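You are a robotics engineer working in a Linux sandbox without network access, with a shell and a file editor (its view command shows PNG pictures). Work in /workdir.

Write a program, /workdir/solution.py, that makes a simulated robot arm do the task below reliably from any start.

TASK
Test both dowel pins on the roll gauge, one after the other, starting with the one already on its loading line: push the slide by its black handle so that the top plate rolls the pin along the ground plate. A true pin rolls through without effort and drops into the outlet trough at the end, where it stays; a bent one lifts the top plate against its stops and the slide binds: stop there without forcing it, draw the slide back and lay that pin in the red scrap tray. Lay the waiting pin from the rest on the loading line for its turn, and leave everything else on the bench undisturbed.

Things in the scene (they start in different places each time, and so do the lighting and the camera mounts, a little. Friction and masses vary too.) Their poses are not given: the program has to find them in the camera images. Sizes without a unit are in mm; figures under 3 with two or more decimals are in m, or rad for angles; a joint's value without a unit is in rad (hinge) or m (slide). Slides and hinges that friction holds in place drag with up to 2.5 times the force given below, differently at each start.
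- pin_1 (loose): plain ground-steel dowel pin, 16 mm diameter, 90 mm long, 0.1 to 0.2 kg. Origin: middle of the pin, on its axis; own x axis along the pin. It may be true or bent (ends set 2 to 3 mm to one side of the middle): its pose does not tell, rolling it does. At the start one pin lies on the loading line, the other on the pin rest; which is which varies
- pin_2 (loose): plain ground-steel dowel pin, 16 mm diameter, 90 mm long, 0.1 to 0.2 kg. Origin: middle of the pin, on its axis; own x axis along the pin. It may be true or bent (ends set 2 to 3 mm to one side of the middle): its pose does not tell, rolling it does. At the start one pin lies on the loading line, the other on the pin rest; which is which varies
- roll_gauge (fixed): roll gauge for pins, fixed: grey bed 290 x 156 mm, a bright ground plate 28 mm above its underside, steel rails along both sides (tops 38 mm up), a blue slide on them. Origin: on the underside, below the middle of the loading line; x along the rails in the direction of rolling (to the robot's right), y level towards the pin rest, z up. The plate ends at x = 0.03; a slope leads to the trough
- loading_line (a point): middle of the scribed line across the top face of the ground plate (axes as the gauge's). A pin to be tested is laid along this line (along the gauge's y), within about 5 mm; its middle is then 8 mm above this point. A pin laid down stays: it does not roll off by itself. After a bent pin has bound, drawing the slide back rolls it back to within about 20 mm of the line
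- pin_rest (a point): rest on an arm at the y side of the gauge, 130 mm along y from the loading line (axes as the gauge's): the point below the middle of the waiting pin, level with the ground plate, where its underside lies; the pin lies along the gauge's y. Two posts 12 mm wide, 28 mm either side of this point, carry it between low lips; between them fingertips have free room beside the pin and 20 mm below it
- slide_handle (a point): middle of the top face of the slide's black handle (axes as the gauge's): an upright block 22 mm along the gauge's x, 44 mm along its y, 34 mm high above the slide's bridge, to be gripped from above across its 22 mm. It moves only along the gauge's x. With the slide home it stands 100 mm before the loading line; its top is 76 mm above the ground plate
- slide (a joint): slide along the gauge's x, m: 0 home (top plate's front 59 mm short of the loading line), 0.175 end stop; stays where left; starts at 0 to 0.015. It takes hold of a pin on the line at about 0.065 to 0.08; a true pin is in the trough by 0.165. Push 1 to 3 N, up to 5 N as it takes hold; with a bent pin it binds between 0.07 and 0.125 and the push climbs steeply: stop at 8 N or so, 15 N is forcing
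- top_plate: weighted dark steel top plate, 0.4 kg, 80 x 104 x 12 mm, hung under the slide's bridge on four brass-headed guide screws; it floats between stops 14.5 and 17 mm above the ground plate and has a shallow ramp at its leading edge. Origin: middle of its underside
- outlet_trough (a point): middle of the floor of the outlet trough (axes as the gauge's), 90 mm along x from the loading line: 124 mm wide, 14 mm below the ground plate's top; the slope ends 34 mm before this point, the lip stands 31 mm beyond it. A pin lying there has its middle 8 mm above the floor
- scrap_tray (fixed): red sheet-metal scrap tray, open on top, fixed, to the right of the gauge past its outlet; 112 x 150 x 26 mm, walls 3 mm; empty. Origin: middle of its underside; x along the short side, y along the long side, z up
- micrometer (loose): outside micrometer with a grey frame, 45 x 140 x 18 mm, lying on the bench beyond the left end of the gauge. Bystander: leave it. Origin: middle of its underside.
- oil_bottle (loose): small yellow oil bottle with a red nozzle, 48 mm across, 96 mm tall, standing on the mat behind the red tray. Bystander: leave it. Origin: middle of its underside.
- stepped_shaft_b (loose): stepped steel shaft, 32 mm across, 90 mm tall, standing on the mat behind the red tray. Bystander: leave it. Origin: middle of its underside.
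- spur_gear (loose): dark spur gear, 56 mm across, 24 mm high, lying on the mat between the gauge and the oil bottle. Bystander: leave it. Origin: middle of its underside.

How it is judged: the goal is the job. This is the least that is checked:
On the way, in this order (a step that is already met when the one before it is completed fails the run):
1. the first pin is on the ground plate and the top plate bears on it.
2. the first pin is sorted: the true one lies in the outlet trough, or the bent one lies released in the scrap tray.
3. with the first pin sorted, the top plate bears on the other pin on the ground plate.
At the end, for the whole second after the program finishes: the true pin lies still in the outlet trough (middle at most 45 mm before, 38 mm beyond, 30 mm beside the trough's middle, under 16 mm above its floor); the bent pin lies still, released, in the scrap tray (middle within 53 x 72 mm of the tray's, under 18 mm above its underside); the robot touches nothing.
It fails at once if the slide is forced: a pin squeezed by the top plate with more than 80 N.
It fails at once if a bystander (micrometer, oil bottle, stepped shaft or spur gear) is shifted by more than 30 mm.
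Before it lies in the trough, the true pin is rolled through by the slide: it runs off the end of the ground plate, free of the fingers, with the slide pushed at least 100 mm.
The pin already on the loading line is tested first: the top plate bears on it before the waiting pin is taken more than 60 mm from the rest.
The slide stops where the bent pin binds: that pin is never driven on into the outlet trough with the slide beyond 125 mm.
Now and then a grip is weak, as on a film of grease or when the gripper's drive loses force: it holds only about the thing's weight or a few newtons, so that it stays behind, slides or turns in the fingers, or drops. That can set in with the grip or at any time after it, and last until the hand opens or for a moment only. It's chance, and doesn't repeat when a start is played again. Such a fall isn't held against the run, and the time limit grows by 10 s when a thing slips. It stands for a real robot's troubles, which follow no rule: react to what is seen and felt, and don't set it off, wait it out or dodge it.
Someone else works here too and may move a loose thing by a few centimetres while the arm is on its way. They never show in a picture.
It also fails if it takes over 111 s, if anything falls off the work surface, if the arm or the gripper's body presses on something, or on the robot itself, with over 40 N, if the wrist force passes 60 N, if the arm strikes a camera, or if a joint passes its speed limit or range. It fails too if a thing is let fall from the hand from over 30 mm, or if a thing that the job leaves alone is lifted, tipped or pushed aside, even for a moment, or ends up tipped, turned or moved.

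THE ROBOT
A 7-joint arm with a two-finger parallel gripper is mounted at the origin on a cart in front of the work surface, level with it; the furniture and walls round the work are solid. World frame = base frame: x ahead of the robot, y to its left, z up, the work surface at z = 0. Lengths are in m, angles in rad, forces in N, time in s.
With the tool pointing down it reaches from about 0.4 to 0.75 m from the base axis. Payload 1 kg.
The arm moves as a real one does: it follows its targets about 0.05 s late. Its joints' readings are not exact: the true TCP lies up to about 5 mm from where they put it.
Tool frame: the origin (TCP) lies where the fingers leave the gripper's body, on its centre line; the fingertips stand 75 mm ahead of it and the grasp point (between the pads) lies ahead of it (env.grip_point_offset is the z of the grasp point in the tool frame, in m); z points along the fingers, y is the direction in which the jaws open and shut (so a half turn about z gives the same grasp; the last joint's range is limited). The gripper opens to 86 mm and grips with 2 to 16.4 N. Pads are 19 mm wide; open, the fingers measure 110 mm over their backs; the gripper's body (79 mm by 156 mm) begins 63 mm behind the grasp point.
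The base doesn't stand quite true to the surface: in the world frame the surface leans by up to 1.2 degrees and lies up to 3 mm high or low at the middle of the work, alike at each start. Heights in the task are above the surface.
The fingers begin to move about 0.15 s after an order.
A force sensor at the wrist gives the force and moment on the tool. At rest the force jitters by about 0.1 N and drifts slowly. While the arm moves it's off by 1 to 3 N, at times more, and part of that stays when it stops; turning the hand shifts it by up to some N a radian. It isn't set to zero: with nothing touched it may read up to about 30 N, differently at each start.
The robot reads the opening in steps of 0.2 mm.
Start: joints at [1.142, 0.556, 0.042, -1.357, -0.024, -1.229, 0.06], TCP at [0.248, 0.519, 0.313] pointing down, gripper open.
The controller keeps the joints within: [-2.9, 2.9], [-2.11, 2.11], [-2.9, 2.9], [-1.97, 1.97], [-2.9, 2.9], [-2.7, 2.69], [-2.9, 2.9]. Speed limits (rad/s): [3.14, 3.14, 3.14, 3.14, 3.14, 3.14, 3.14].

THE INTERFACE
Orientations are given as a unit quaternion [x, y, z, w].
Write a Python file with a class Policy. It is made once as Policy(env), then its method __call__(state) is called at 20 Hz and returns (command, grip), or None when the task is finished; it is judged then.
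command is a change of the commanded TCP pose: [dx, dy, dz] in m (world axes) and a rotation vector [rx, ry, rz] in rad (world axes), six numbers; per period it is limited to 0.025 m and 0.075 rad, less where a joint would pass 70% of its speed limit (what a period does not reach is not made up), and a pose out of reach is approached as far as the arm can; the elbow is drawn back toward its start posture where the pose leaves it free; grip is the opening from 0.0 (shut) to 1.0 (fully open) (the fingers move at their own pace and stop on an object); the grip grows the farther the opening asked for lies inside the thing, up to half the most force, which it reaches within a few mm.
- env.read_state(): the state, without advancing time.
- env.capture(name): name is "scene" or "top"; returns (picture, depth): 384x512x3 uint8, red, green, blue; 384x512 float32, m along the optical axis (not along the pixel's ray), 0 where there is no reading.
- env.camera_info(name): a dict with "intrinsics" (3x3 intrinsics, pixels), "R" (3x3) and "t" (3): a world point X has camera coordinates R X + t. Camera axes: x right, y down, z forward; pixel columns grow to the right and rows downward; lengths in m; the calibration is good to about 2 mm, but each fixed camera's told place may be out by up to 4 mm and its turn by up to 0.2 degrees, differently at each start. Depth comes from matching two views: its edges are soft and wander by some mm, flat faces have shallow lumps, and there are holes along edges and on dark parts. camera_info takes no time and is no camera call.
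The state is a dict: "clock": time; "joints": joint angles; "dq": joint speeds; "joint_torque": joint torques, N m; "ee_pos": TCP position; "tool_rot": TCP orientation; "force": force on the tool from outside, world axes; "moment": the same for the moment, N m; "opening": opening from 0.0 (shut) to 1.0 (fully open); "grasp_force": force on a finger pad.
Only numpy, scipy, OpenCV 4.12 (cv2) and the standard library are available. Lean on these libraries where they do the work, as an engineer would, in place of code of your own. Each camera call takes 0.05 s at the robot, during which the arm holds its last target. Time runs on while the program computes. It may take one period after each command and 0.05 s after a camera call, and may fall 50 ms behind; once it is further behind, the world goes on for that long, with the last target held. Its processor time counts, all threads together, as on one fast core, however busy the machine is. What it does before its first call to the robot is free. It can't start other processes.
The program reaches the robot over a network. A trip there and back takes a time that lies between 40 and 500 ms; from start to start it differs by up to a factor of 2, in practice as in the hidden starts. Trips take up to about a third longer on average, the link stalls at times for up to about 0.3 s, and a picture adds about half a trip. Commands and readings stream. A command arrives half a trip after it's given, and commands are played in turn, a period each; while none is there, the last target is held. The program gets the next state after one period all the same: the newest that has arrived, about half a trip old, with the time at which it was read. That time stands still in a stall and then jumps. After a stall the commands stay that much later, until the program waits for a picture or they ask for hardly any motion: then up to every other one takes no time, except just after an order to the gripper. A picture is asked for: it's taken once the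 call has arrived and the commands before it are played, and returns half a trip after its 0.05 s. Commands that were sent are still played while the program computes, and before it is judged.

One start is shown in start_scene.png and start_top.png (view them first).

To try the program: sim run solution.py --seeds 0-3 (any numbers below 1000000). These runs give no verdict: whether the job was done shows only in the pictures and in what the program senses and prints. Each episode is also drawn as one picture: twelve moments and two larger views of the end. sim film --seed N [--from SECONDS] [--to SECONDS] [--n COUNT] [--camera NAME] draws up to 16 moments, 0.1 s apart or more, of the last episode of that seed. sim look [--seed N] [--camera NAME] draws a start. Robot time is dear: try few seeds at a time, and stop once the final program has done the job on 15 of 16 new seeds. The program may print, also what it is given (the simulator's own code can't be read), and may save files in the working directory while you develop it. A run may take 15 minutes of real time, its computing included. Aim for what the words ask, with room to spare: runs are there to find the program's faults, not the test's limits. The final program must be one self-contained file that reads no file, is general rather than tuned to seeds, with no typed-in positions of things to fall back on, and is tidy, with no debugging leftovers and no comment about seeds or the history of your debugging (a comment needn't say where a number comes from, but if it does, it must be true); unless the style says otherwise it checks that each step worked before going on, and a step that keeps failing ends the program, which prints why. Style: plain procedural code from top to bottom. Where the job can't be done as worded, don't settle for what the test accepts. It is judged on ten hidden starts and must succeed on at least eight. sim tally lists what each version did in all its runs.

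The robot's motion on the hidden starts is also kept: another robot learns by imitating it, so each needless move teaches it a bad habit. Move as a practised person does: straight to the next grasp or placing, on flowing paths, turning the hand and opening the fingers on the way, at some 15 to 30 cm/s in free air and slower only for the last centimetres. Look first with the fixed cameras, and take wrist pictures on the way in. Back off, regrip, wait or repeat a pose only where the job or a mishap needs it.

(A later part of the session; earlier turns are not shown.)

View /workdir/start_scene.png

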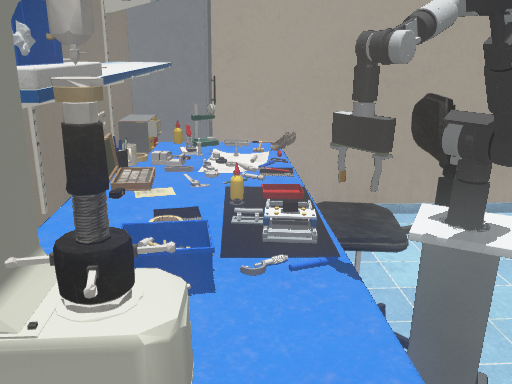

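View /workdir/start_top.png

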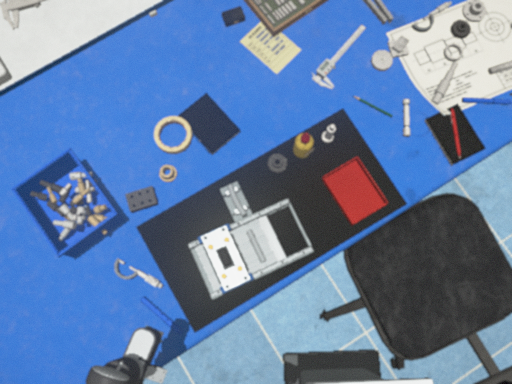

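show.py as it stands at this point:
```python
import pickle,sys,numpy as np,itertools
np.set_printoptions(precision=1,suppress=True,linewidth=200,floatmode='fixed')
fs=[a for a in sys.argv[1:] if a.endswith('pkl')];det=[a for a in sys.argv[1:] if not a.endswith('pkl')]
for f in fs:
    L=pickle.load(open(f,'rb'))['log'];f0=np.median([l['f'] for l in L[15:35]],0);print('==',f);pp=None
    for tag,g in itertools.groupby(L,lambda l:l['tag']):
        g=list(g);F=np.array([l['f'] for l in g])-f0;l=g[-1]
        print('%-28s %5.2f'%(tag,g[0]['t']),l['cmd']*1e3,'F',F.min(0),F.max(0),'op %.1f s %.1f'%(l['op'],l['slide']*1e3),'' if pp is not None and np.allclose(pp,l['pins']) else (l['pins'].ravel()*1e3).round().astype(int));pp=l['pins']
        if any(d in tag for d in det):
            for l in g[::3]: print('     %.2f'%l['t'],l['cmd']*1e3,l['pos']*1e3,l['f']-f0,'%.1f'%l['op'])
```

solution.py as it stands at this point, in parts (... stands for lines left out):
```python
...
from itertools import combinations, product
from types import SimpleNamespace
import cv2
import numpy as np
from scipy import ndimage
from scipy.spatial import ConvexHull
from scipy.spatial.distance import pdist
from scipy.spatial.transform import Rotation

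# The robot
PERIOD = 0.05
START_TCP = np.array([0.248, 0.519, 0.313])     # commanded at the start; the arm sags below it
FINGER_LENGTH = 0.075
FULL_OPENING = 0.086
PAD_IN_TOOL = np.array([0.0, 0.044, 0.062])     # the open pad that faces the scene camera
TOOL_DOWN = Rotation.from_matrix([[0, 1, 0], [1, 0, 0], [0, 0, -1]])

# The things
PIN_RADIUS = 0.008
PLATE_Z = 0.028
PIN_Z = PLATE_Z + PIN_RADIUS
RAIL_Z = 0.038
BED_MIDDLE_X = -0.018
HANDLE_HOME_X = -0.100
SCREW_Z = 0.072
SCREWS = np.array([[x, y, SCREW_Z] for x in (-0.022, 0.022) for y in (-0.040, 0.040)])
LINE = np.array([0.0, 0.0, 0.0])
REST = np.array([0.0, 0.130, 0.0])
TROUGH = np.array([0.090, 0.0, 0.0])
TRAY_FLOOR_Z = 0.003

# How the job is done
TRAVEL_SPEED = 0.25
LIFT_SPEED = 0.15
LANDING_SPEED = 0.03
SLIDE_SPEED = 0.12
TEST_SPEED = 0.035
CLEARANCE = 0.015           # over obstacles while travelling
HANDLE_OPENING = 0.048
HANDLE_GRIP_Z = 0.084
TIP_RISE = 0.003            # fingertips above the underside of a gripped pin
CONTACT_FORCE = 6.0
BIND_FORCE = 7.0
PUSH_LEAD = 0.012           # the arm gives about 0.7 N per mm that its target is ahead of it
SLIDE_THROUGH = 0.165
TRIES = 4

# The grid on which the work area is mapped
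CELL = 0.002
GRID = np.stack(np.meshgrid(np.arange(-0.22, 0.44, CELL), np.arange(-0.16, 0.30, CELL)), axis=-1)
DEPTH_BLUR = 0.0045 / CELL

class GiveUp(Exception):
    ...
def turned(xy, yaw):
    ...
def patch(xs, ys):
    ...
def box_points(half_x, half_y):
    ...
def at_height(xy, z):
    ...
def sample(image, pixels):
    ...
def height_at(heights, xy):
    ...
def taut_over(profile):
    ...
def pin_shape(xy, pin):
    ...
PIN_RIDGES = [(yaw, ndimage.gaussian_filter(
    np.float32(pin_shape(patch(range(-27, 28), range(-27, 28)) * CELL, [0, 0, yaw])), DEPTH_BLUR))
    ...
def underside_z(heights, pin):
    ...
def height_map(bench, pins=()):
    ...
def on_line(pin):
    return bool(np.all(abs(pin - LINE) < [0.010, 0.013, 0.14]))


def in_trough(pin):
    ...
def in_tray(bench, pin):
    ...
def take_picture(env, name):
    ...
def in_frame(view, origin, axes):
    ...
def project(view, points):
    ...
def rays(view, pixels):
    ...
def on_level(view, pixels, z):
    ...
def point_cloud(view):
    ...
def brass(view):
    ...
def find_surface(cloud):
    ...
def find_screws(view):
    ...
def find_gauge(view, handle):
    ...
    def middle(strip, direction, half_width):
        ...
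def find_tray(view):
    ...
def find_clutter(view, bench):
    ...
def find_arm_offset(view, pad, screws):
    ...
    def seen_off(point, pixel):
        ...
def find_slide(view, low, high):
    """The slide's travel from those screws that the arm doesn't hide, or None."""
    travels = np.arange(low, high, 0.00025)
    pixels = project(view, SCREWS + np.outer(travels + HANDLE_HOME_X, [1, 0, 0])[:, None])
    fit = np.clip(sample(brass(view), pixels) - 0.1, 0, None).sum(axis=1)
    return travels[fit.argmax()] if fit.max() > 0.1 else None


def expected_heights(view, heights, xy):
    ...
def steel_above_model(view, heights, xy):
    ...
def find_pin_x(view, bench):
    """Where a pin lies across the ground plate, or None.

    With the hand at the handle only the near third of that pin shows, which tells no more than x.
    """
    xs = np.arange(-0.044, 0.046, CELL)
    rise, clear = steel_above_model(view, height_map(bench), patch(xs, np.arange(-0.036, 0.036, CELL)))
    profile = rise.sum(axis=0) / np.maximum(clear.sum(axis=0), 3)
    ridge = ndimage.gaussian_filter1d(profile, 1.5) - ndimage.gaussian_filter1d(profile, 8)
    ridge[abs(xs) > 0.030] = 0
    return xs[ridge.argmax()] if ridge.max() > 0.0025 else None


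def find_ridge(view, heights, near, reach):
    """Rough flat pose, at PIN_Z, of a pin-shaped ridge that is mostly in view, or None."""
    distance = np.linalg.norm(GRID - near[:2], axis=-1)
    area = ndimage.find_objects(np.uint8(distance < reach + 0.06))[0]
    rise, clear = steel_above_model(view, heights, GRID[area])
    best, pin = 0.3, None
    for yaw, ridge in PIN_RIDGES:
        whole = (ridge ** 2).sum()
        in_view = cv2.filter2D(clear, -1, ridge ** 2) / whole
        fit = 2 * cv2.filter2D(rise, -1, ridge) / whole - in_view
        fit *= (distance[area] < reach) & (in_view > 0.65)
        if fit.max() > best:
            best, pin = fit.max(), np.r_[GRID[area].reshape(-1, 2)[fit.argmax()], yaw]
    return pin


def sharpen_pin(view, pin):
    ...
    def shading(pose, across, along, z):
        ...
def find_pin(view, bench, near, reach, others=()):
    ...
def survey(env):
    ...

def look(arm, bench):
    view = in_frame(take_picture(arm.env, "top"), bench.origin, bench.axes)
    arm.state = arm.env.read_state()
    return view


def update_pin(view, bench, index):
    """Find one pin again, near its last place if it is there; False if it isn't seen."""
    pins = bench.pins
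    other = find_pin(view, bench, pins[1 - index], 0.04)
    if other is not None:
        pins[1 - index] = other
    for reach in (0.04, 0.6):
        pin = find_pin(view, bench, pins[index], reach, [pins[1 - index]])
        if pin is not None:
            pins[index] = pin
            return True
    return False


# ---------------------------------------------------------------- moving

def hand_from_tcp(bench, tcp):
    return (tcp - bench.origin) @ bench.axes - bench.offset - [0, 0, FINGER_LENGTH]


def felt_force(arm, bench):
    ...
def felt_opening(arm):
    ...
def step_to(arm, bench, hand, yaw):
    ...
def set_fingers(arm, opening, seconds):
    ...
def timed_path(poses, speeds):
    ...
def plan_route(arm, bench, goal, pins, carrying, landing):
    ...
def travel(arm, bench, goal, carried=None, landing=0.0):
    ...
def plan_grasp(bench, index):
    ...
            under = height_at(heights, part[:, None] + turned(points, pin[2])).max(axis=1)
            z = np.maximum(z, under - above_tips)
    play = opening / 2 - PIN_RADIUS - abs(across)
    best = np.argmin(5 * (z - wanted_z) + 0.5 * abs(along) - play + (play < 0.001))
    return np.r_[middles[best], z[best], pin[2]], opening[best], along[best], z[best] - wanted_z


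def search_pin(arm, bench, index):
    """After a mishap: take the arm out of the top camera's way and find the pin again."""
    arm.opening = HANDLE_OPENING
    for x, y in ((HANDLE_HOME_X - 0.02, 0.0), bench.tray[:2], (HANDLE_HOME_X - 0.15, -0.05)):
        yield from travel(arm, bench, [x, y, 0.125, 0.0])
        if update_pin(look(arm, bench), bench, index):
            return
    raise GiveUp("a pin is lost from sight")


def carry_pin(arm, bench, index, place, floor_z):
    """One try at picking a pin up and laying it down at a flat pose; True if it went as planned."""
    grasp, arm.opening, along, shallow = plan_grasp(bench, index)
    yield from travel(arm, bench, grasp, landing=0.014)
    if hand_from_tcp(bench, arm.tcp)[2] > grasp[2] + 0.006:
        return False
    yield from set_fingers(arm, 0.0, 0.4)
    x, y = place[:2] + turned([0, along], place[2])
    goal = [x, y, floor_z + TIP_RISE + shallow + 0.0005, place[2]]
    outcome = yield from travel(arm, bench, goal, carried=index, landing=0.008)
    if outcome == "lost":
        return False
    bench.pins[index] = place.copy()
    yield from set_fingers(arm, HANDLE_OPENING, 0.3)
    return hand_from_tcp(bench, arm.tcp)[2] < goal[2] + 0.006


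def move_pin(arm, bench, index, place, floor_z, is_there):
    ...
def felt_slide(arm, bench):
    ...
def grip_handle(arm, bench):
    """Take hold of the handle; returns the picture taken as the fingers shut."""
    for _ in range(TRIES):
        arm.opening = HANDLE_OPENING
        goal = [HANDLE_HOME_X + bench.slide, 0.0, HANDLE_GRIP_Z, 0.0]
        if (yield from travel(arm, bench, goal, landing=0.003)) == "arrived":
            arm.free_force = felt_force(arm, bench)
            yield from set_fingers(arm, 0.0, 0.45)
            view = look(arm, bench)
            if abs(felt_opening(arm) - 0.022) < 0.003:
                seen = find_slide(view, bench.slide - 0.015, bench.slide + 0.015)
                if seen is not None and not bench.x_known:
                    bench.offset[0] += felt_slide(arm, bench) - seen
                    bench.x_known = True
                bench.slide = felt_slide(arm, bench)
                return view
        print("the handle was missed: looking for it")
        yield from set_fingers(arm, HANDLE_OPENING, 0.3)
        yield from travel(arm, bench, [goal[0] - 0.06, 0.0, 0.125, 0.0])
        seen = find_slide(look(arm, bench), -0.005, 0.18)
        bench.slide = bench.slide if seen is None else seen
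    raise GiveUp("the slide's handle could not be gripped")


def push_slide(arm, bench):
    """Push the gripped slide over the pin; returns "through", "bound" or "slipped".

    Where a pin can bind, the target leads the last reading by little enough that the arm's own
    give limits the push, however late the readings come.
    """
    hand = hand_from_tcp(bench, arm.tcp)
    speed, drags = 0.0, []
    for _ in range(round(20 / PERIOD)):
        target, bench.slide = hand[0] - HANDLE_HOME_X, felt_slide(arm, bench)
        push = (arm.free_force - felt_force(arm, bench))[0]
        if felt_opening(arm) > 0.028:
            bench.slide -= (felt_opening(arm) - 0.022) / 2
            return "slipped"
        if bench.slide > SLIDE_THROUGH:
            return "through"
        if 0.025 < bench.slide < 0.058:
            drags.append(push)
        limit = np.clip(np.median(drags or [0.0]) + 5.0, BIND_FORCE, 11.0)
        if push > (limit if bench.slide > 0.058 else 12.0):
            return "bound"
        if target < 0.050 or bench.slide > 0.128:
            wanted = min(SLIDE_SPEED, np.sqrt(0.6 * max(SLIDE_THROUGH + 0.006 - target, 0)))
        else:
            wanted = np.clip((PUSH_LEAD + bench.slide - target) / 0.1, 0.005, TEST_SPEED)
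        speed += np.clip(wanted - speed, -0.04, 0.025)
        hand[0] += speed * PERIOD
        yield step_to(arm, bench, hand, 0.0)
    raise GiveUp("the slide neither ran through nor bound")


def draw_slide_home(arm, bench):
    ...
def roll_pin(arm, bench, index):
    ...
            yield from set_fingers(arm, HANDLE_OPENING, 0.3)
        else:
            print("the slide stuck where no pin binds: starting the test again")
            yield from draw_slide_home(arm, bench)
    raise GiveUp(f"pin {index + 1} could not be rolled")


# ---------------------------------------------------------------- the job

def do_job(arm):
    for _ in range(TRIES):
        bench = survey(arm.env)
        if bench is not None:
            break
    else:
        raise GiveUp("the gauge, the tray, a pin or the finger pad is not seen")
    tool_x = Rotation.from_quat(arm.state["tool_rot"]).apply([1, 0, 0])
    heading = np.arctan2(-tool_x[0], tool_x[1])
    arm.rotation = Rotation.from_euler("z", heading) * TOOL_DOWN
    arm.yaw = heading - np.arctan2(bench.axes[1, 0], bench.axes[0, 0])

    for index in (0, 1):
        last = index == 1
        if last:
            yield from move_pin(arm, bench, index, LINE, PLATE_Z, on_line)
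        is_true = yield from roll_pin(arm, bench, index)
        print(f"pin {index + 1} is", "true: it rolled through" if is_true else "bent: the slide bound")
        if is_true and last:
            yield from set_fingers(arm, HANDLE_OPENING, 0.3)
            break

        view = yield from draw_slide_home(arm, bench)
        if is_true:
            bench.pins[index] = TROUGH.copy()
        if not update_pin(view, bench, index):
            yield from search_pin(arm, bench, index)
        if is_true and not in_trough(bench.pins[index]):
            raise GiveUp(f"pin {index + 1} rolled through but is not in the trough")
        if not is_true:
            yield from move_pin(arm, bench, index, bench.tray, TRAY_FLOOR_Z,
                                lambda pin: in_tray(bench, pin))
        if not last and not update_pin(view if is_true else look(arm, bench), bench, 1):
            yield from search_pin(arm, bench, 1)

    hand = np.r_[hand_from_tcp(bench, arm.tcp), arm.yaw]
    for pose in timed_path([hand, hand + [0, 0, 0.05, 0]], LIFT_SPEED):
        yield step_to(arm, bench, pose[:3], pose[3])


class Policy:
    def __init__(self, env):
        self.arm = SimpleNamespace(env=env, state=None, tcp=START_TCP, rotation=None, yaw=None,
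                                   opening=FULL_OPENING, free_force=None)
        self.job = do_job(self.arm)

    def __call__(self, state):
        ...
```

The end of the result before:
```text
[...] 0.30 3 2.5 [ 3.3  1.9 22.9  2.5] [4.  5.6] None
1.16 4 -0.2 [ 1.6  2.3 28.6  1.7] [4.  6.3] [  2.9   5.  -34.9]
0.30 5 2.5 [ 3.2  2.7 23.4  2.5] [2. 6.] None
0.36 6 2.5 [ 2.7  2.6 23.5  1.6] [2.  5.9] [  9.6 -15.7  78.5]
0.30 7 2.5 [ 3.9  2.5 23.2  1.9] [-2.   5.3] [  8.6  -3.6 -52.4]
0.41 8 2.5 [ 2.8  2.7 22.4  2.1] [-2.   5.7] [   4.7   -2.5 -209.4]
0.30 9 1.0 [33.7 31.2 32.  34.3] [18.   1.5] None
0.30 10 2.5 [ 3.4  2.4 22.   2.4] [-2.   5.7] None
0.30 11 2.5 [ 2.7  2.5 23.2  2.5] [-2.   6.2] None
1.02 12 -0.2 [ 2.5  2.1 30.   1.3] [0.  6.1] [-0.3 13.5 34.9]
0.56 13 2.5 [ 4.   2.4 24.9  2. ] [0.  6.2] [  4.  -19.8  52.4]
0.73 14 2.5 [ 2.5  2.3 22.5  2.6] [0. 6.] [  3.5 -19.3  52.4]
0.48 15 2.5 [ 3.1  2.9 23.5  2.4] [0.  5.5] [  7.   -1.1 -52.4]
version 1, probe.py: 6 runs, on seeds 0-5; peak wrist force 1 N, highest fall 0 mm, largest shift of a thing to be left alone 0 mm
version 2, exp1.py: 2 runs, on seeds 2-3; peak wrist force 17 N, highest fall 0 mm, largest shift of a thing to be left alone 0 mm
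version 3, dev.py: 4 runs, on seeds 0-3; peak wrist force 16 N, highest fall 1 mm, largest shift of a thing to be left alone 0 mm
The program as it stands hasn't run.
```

```bash
cd /workdir; cat > ed.py <<'E'
s=open('solution.py').read()
def between(a,b,new):
    global s
    i=s.index(a);j=s.index(b,i);s=s[:i]+new+s[j:]
def rep(a,b):
    global s
    assert a in s,a
    s=s.replace(a,b)
def save(): open('solution.py','w').write(s)
E
python3 - <<'E'
from ed import *
rep("[0.0, 0.044, 0.062]","[0.0, 0.044, 0.060]")
rep("if fit.max() > 0.1 else None","if fit.max() > 0.04 else None")
rep("(in_view > 0.65)","(in_view > 0.75)")
rep("ridge.max() > 0.0025","ridge.max() > 0.003")
rep("TEST_SPEED = 0.035","TEST_SPEED = 0.02           # where a pin can bind")
rep("BIND_FORCE = 7.0","BIND_FORCE = 6.0\nJAM_FORCE = 11.0")
rep("PUSH_LEAD = 0.012 ","PUSH_LEAD = 0.015 ")
rep("SLIDE_THROUGH = 0.165\n","")
rep("TRAY_FLOOR_Z = 0.003\n","TRAY_FLOOR_Z = 0.003\nBIND_FROM, BIND_TO = 0.070, 0.125               # slide travel within which a bent pin binds\nSLIDE_THROUGH = 0.165\n")
between("def update_pin(","# ---------------------------------------------------------------- moving",'''def update_pin(view, bench, index, reach):
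    """Find a pin again within reach of its last place, not taking the other for it."""
    pin = find_pin(view, bench, bench.pins[index], reach, [bench.pins[1 - index]])
    if pin is not None:
        bench.pins[index] = pin
    return pin is not None


''')
between("def search_pin(","def carry_pin(",'''def search_pin(arm, bench, index):
    """After a mishap: take the arm out of the top camera's way and find the pin again."""
    arm.opening = HANDLE_OPENING
    x, y, _ = bench.pins[index]
    for aside in ((x - 0.15, y / 2), (-0.22, 0.0), bench.tray[:2]):
        yield from travel(arm, bench, [*aside, 0.125, 0.0])
        view = look(arm, bench)
        other = bench.pins[1 - index]
        if find_pin(view, bench, other, 0.005) is None:
            moved = find_pin(view, bench, other, 0.045)
            bench.pins[1 - index] = other if moved is None else moved
        if update_pin(view, bench, index, 0.6):
            return
    raise GiveUp(f"pin {index + 1} is lost from sight")


''')
rep('''    if outcome == "lost":
        return False
''','''    if outcome == "lost":
        bench.pins[index][:2] = hand_from_tcp(bench, arm.state["ee_pos"])[:2]
        return False
''')
between("def push_slide(","# ---------------------------------------------------------------- the job",'''def step_slide(arm, bench, target):
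    """The order that takes the gripped slide to a travel, giving way across the rails."""
    force = felt_force(arm, bench) - arm.free_force
    arm.give += 0.15 * (0.00015 * force * [0, 1, 1] - arm.give)
    return step_to(arm, bench, arm.give + [HANDLE_HOME_X + target, 0, HANDLE_GRIP_Z], 0.0)


def push_slide(arm, bench):
    """Push the gripped slide over the pin; returns "through", "bound", "jammed" or "slipped".

    Where a pin can bind, the target leads the last reading by so little that the arm's own
    give limits the push, however late the readings come.
    """
    target = hand_from_tcp(bench, arm.tcp)[0] - HANDLE_HOME_X
    speed, drags = 0.0, []
    for _ in range(round(20 / PERIOD)):
        bench.slide = felt_slide(arm, bench)
        push = (arm.free_force - felt_force(arm, bench))[0]
        if felt_opening(arm) > HANDLE_WIDTH + 0.006:
            bench.slide -= (felt_opening(arm) - HANDLE_WIDTH) / 2
            return "slipped"
        if bench.slide > SLIDE_THROUGH:
            return "through"
        if 0.025 < bench.slide < BIND_FROM - 0.010:
            drags.append(push)
        limit = np.clip(np.median(drags or [0.0]) + 4.5, BIND_FORCE, JAM_FORCE)
        if BIND_FROM - 0.008 < bench.slide < BIND_TO + 0.012 and push > limit:
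            return "bound"
        if push > JAM_FORCE:
            return "jammed"

        if bench.slide > BIND_TO:
            wanted = np.sqrt(0.4 * max(SLIDE_THROUGH + 0.006 - target, 0))
        elif target - max(bench.slide, BIND_FROM) < PUSH_LEAD:
            wanted = np.sqrt(TEST_SPEED ** 2 + 0.4 * max(BIND_FROM - target, 0))
        else:
            wanted = 0.002
        speed = min(wanted, SLIDE_SPEED, speed + 0.02)
        target += speed * PERIOD
        yield step_slide(arm, bench, target)
    raise GiveUp("the slide neither ran through nor bound")


def draw_slide_home(arm, bench):
    """Draw the gripped slide home and let go; returns the picture taken as the fingers open."""
    for _ in range(TRIES):
        speed = LIFT_SPEED if bench.slide > SLIDE_THROUGH else 0.08     # gently with a pin under it
        # Starting from where the slide stands, not from the last target, takes the push off at once.
        for pose in timed_path([[bench.slide + 0.002, 0, 0, 0], [-0.001, 0, 0, 0]], speed):
            yield step_slide(arm, bench, pose[0])
        yield from set_fingers(arm, HANDLE_OPENING, 0.1)
        view = look(arm, bench)
        seen = find_slide(view, -0.005, 0.18)
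        bench.slide = felt_slide(arm, bench) if seen is None else seen
        if bench.slide < 0.010:
            return view
        print("the slide stayed behind: gripping it again")
        yield from grip_handle(arm, bench)
    raise GiveUp("the slide could not be drawn home")


def roll_pin(arm, bench, index):
    """Roll the pin on the line; True if it ran through, False if it bound. Keeps the handle."""
    in_place = False
    for _ in range(TRIES):
        view = yield from grip_handle(arm, bench)
        if not in_place:
            x = find_pin_x(view, bench)
            in_place = x is not None and on_line([x, 0, 0])
        if not in_place:
            print(f"pin {index + 1} is not seen on the loading line: looking for it")
            yield from draw_slide_home(arm, bench)
            yield from search_pin(arm, bench, index)
            in_place = on_line(bench.pins[index])
            if not in_place:
                yield from move_pin(arm, bench, index, LINE, PLATE_Z, on_line)
            continue

        outcome = yield from push_slide(arm, bench)
        if outcome in ("through", "bound"):
            return outcome == "through"
        if outcome == "slipped":
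            print("the grip on the handle gave way: gripping it again")
            yield from set_fingers(arm, HANDLE_OPENING, 0.3)
        else:
            print("the slide stuck where no pin binds: starting the test again")
            yield from draw_slide_home(arm, bench)
            in_place = False
    raise GiveUp(f"pin {index + 1} could not be rolled")


''')
rep("            arm.free_force = felt_force(arm, bench)\n            yield from set_fingers(arm, 0.0, 0.45)","            arm.free_force, arm.give = felt_force(arm, bench), np.zeros(3)\n            yield from set_fingers(arm, 0.0, 0.4)")
rep("abs(felt_opening(arm) - 0.022)","abs(felt_opening(arm) - HANDLE_WIDTH)")
rep("HANDLE_HOME_X = -0.100\n","HANDLE_HOME_X = -0.100\nHANDLE_WIDTH = 0.022\n")
rep("free_force=None)","free_force=None, give=None)")
rep("[0.010, 0.013, 0.14]","[0.009, 0.010, 0.12]")
between("        view = yield from draw_slide_home(arm, bench)\n        if is_true:","    hand = np.r_[hand_from_tcp(bench, arm.tcp), arm.yaw]\n    for pose",'''        view = yield from draw_slide_home(arm, bench)
        if is_true:
            bench.pins[index] = TROUGH.copy()
            if not update_pin(view, bench, index, 0.045):
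                yield from search_pin(arm, bench, index)
            if not in_trough(bench.pins[index]):
                raise GiveUp(f"pin {index + 1} rolled through but is not in the trough")
        else:
            x = find_pin_x(view, bench)
            if x is None:
                yield from search_pin(arm, bench, index)
            else:
                bench.pins[index][0] = x
            yield from move_pin(arm, bench, index, bench.tray, TRAY_FLOOR_Z,
                                lambda pin: in_tray(bench, pin))
        if not last and not update_pin(view if is_true else look(arm, bench), bench, 1, 0.045):
            yield from search_pin(arm, bench, 1)

''')
save()
E
mkdir -p old; mv data/r_* old; cat solution.py wrap.txt > dev.py; sim run dev.py --seeds 0,4,5,6,7,8; python3 show.py data/r_*.pkl | grep -v set_fing
```

```text
seed 0: ran (27.25 s, 0.49 s of it while the program computed)
  peaks (forces smoothed over 0.04 s; joint_speed as a share of its limit): {'wrist_N': 12.82, 'joint_speed': 0.35}
  printed:
    pin 1 is bent: the slide bound
    pin 2 is true: it rolled through
    data/r_16399524.pkl [-1.3 -3.7  2.9]
seed 4: ran (29.02 s, 0.51 s of it while the program computed)
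  peaks (forces smoothed over 0.04 s; joint_speed as a share of its limit): {'wrist_N': 14.51, 'joint_speed': 0.34}
  printed:
    pin 1 is true: it rolled through
    pin 2 is bent: the slide bound
    data/r_16408984.pkl [4.5 5.8 5. ]
seed 5: ran (27.15 s, 0.42 s of it while the program computed)
  peaks (forces smoothed over 0.04 s; joint_speed as a share of its limit): {'wrist_N': 12.97, 'joint_speed': 0.34}
  printed:
    pin 1 is bent: the slide bound
    pin 2 is true: it rolled through
    data/r_16403801.pkl [4.  1.  7.2]
seed 6: ran (27.07 s, 0.38 s of it while the program computed)
  peaks (forces smoothed over 0.04 s; joint_speed as a share of its limit): {'wrist_N': 13.03, 'joint_speed': 0.35}
  printed:
    pin 1 is bent: the slide bound
    pin 2 is true: it rolled through
    data/r_16404042.pkl [-1.4  0.4  5.5]
seed 7: ran (28.4 s, 0.48 s of it while the program computed)
  peaks (forces smoothed over 0.04 s; joint_speed as a share of its limit): {'wrist_N': 14.39, 'joint_speed': 0.34}
  printed:
    pin 1 is true: it rolled through
    pin 2 is bent: the slide bound
    data/r_16455460.pkl [ 2.3 -1.1 -0.3]
seed 8: ran (27.15 s, 0.33 s of it while the program computed)
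  peaks (forces smoothed over 0.04 s; joint_speed as a share of its limit): {'wrist_N': 12.39, 'joint_speed': 0.33}
  printed:
    pin 1 is bent: the slide bound
    pin 2 is true: it rolled through
    data/r_16459783.pkl [-0.   2.5  6. ]
seed 0 drawn, picture: /workdir/pics/film_18_0.png
seed 4 drawn, picture: /workdir/pics/film_18_4.png
seed 5 drawn, picture: /workdir/pics/film_18_5.png
seed 6 drawn, picture: /workdir/pics/film_18_6.png
seed 7 drawn, picture: /workdir/pics/film_18_7.png
seed 8 drawn, picture: /workdir/pics/film_18_8.png
6 run
== data/r_16399524.pkl
grip_handle/travel            0.00 [-91.0  -0.0  84.0] F [-3.4 -1.8 -0.7] [3.0 1.2 1.4] op 47.9 s 9.0 [  4   3 -17   1 130 -35]
roll_pin/push_slide           3.47 [ 1.3 -0.4 83.0] F [ -5.0  -3.9 -13.4] [1.7 4.9 0.3] op 22.3 s 91.6 
do_job/draw_slide_home        6.28 [-101.0   -0.9   83.9] F [-8.9 -6.2 -3.0] [ 2.2 -4.2  1.6] op 22.3 s 92.1 
carry_pin/travel              7.88 [ 2.0  3.0 31.0] F [-1.0 -5.2 -1.0] [2.7 1.2 1.9] op 46.0 s 3.5 [  2   3 -17   1 130 -35]
carry_pin/travel             10.45 [258.7 -14.2   6.5] F [-0.5 -0.8 -3.5] [3.9 1.5 1.4] op 15.9 s 3.5 
carry_pin/travel             12.63 [  2.4 130.5  31.0] F [-0.9 -1.3 -1.9] [3.7 1.1 1.7] op 46.0 s 3.5 [ 259  -14 -202    2  130  -35]
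carry_pin/travel             15.87 [ 0.0 -0.0 31.5] F [ 0.1 -1.6 -3.4] [4.2 2.2 1.2] op 15.7 s 3.5 
grip_handle/travel           17.52 [-96.5  -0.0  84.0] F [-1.0 -0.4 -1.9] [2.0 1.6 1.8] op 47.9 s 3.5 
roll_pin/push_slide          19.40 [71.1 -0.4 84.2] F [-2.3 -2.7 -0.7] [2.1 2.0 5.0] op 22.3 s 158.3 
do_job                       25.03 [ 71.1  -0.4 134.2] F [ 0.3 -1.9 -1.8] [1.7 0.8 1.1] op 47.9 s 166.8 
== data/r_16403801.pkl
grip_handle/travel            0.00 [-92.8  -0.0  84.0] F [-1.9 -1.4 -1.1] [2.0 1.7 1.0] op 47.9 s 7.2 [ -4   3  17  -1 134 -17]
roll_pin/push_slide           3.16 [-9.9 -0.5 82.7] F [ -5.2  -3.4 -13.1] [ 1.6  4.8 -0.1] op 22.3 s 80.9 
do_job/draw_slide_home        5.41 [-101.0   -0.7   83.6] F [ -8.2  -5.3 -13.1] [ 3.2 -0.3 -0.0] op 22.3 s 81.3 
carry_pin/travel              6.92 [-4.0  3.0 31.0] F [-2.4 -4.6 -2.1] [2.7 1.5 2.4] op 46.0 s -1.2 [ -4   3  17  -1 134 -17]
carry_pin/travel              9.46 [375.5  21.5   6.5] F [-1.9 -0.6 -2.6] [1.7 1.5 0.4] op 15.9 s -1.2 
carry_pin/travel             12.16 [ -0.5 133.5  31.0] F [-1.5 -1.7 -2.6] [1.1 1.6 1.2] op 46.0 s -1.2 [376  22  24  -1 134 -17]
carry_pin/travel             15.78 [ 0.0  0.0 31.5] F [-0.6 -0.8 -3.8] [0.7 3.1 0.6] op 15.7 s -1.2 
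grip_handle/travel           17.47 [-101.3    0.0   84.0] F [-2.1 -0.3 -2.6] [1.3 1.5 0.9] op 47.9 s -1.2 
roll_pin/push_slide          19.32 [71.2 -0.3 85.3] F [-3.0 -2.5 -0.1] [ 1.4  0.7 11.6] op 22.3 s 164.9 
do_job                       24.98 [ 71.2  -0.3 135.3] F [-0.4 -1.5 -1.5] [0.7 1.2 7.2] op 47.9 s 166.0 
== data/r_16404042.pkl
grip_handle/travel            0.00 [-96.7   0.0  84.0] F [-2.2 -1.3 -0.9] [2.4 1.1 1.4] op 47.9 s 3.2 [  2  -1 -17  -1 134  17]
roll_pin/push_slide           3.38 [ 0.4 -0.6 82.4] F [ -4.4  -3.5 -11.5] [2.4 2.3 0.2] op 22.3 s 91.4 
do_job/draw_slide_home        6.25 [-101.0   -0.5   82.3] F [ -8.2  -4.9 -13.3] [ 3.6 -1.8 -7.6] op 22.3 s 91.9 
carry_pin/travel              7.88 [ 6.0 -1.0 31.0] F [ -0.9  -0.2 -10.4] [7.8 1.0 2.0] op 46.0 s 2.5 [  6  -1 -17  -1 134  17]
carry_pin/travel             10.41 [260.9  15.8   6.5] F [-0.9 -1.0 -2.5] [2.6 2.2 1.1] op 15.9 s 2.5 
carry_pin/travel             12.60 [ -1.0 133.5  31.0] F [-1.7 -2.3 -1.8] [4.5 1.6 1.8] op 46.0 s 2.5 [ 261   16 -111   -1  133   17]
carry_pin/travel             15.86 [-0.0 -0.0 31.5] F [ 0.1 -1.4 -2.3] [3.5 2.5 1.7] op 15.9 s 2.5 
grip_handle/travel           17.52 [-97.5  -0.0  84.0] F [-0.8 -0.5 -1.4] [2.1 1.4 1.6] op 47.9 s 2.5 
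roll_pin/push_slide          19.38 [71.1 -0.3 84.0] F [-5.3 -2.5 -1.2] [4.0 3.4 5.0] op 22.3 s 164.9 
do_job                       24.90 [ 71.1  -0.3 134.0] F [ 0.5 -2.9 -1.3] [1.8 1.8 0.9] op 47.9 s 167.3 
== data/r_16408984.pkl
grip_handle/travel            0.00 [-85.5  -0.0  84.0] F [-2.5 -1.9 -1.9] [2.2 1.7 0.9] op 47.9 s 14.5 [  2   0   0  -1 132 -17]
roll_pin/push_slide           3.52 [71.0 -0.7 82.5] F [ -2.7  -4.8 -13.1] [ 0.6  3.8 -0.0] op 22.3 s 163.2 
do_job/draw_slide_home        9.04 [-101.0   -0.9   83.5] F [ -1.3  -8.8 -13.2] [ 3.3 -1.0  1.7] op 22.3 s 165.7 
carry_pin/travel             10.59 [ -2.5 133.0  31.0] F [-1.6 -3.7 -9.1] [1.0 4.4 1.4] op 46.0 s 1.5 [110   1   0  -3 133 -17]
carry_pin/travel             13.56 [-0.0 -0.0 31.5] F [-0.7 -0.9 -2.9] [1.1 2.4 0.6] op 15.9 s 1.5 
grip_handle/travel           15.28 [-98.5  -0.0  84.0] F [-0.9 -0.9 -2.2] [0.9 1.2 0.4] op 47.9 s 1.5 
roll_pin/push_slide          17.14 [ 5.0 -0.3 85.4] F [-5.1 -2.4 -0.2] [ 0.0  0.7 12.5] op 22.3 s 89.2 
do_job/draw_slide_home       20.25 [-101.0    0.6   83.3] F [-9.0 -1.5 -9.1] [ 3.6  6.4 10.3] op 22.3 s 89.5 
carry_pin/travel             21.86 [ 0.0  0.0 31.0] F [-2.0 -0.2 -4.2] [0.8 4.6 1.1] op 46.0 s -0.7 
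carry_pin/travel             24.49 [276.3  46.4   6.5] F [-2.7 -1.1 -3.6] [1.5 1.4 0.6] op 15.9 s -0.7 
do_job                       26.71 [276.3  46.4  56.5] F [-0.4 -0.1 -2.1] [ 0.7  0.6 -0.2] op 47.9 s -0.7 
== data/r_16455460.pkl
grip_handle/travel            0.00 [-87.8  -0.0  84.0] F [-2.5 -1.3 -1.1] [1.9 1.2 1.4] op 47.9 s 12.3 [  1   0 -17  -1 131 -17]
roll_pin/push_slide           3.30 [71.0 -0.6 82.5] F [ -3.4  -4.1 -11.7] [1.1 2.4 0.9] op 22.3 s 161.6 
do_job/draw_slide_home        8.51 [-101.0   -0.9   84.8] F [-0.7 -7.6 -4.7] [ 3.3 -4.1  7.9] op 22.5 s 165.7 
carry_pin/travel             10.07 [ -0.6 131.5  31.0] F [-2.4 -6.2 -1.0] [2.9 1.7 3.0] op 46.0 s 1.5 [111  -2  17  -1 131 -17]
carry_pin/travel             13.03 [-0.0  0.0 31.5] F [-1.0 -1.8 -2.8] [1.2 1.6 0.7] op 15.9 s 1.5 
grip_handle/travel           14.72 [-98.5  -0.0  84.0] F [-2.2 -1.0 -1.6] [1.3 0.9 1.7] op 47.9 s 1.5 
roll_pin/push_slide          16.58 [-0.1 -0.0 85.0] F [-6.1 -1.4  0.0] [ 0.5  0.6 10.6] op 22.5 s 88.0 
do_job/draw_slide_home       19.51 [-101.0    0.3   84.8] F [-11.2  -0.4   3.7] [1.6 3.0 8.8] op 22.3 s 88.4 
carry_pin/travel             21.07 [ 2.0 -0.0 31.0] F [-1.9 -0.8 -0.6] [2.5 3.9 1.9] op 46.0 s 1.3 [111  -2  17   2   0   0]
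carry_pin/travel             23.64 [342.1  19.6   6.5] F [-1.5 -1.7 -2.1] [2.0 0.9 1.1] op 15.9 s 1.3 
do_job                       26.12 [342.1  19.6  56.5] F [-0.5 -1.2 -1.7] [1.1 0.4 0.6] op 47.9 s 1.3 
== data/r_16459783.pkl
grip_handle/travel            0.00 [-90.5  -0.0  84.0] F [-4.3 -1.6 -1.4] [3.5 1.6 1.5] op 47.9 s 9.5 [ -5   1 -17   0 131 -17]
roll_pin/push_slide           3.51 [-4.8 -0.3 82.8] F [ -6.4  -4.2 -11.8] [0.0 2.6 0.3] op 22.3 s 85.7 
do_job/draw_slide_home        6.14 [-101.0   -0.2   82.8] F [-10.5  -4.4 -11.4] [ 1.3 -1.2 -5.7] op 22.3 s 86.2 
carry_pin/travel              7.66 [-4.0  0.5 31.0] F [-3.2 -1.3 -6.5] [1.1 0.9 2.5] op 46.0 s 2.3 [ -4   1 -17   0 131 -17]
carry_pin/travel             10.20 [263.9  35.5   6.5] F [-6.4 -1.9 -2.7] [2.9 1.5 1.0] op 15.7 s 2.3 
carry_pin/travel             12.47 [ -0.1 131.0  31.0] F [-3.4 -0.7 -1.5] [-0.1  0.9  1.0] op 46.0 s 2.3 [ 264   36 -113    0  131  -17]
carry_pin/travel             15.75 [-0.0 -0.0 31.5] F [-2.5 -2.2 -3.0] [0.1 1.6 0.5] op 15.7 s 2.3 
grip_handle/travel           17.47 [-97.7  -0.0  84.0] F [-2.4 -1.1 -1.6] [0.3 0.9 1.4] op 47.9 s 2.3 
roll_pin/push_slide          19.34 [71.1  0.2 84.1] F [-5.0 -1.0 -2.8] [0.9 4.5 6.7] op 22.3 s 163.9 
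do_job                       24.93 [ 71.1   0.2 134.1] F [-2.0 -0.5 -1.7] [-0.7  1.5  1.5] op 47.9 s 166.5
```

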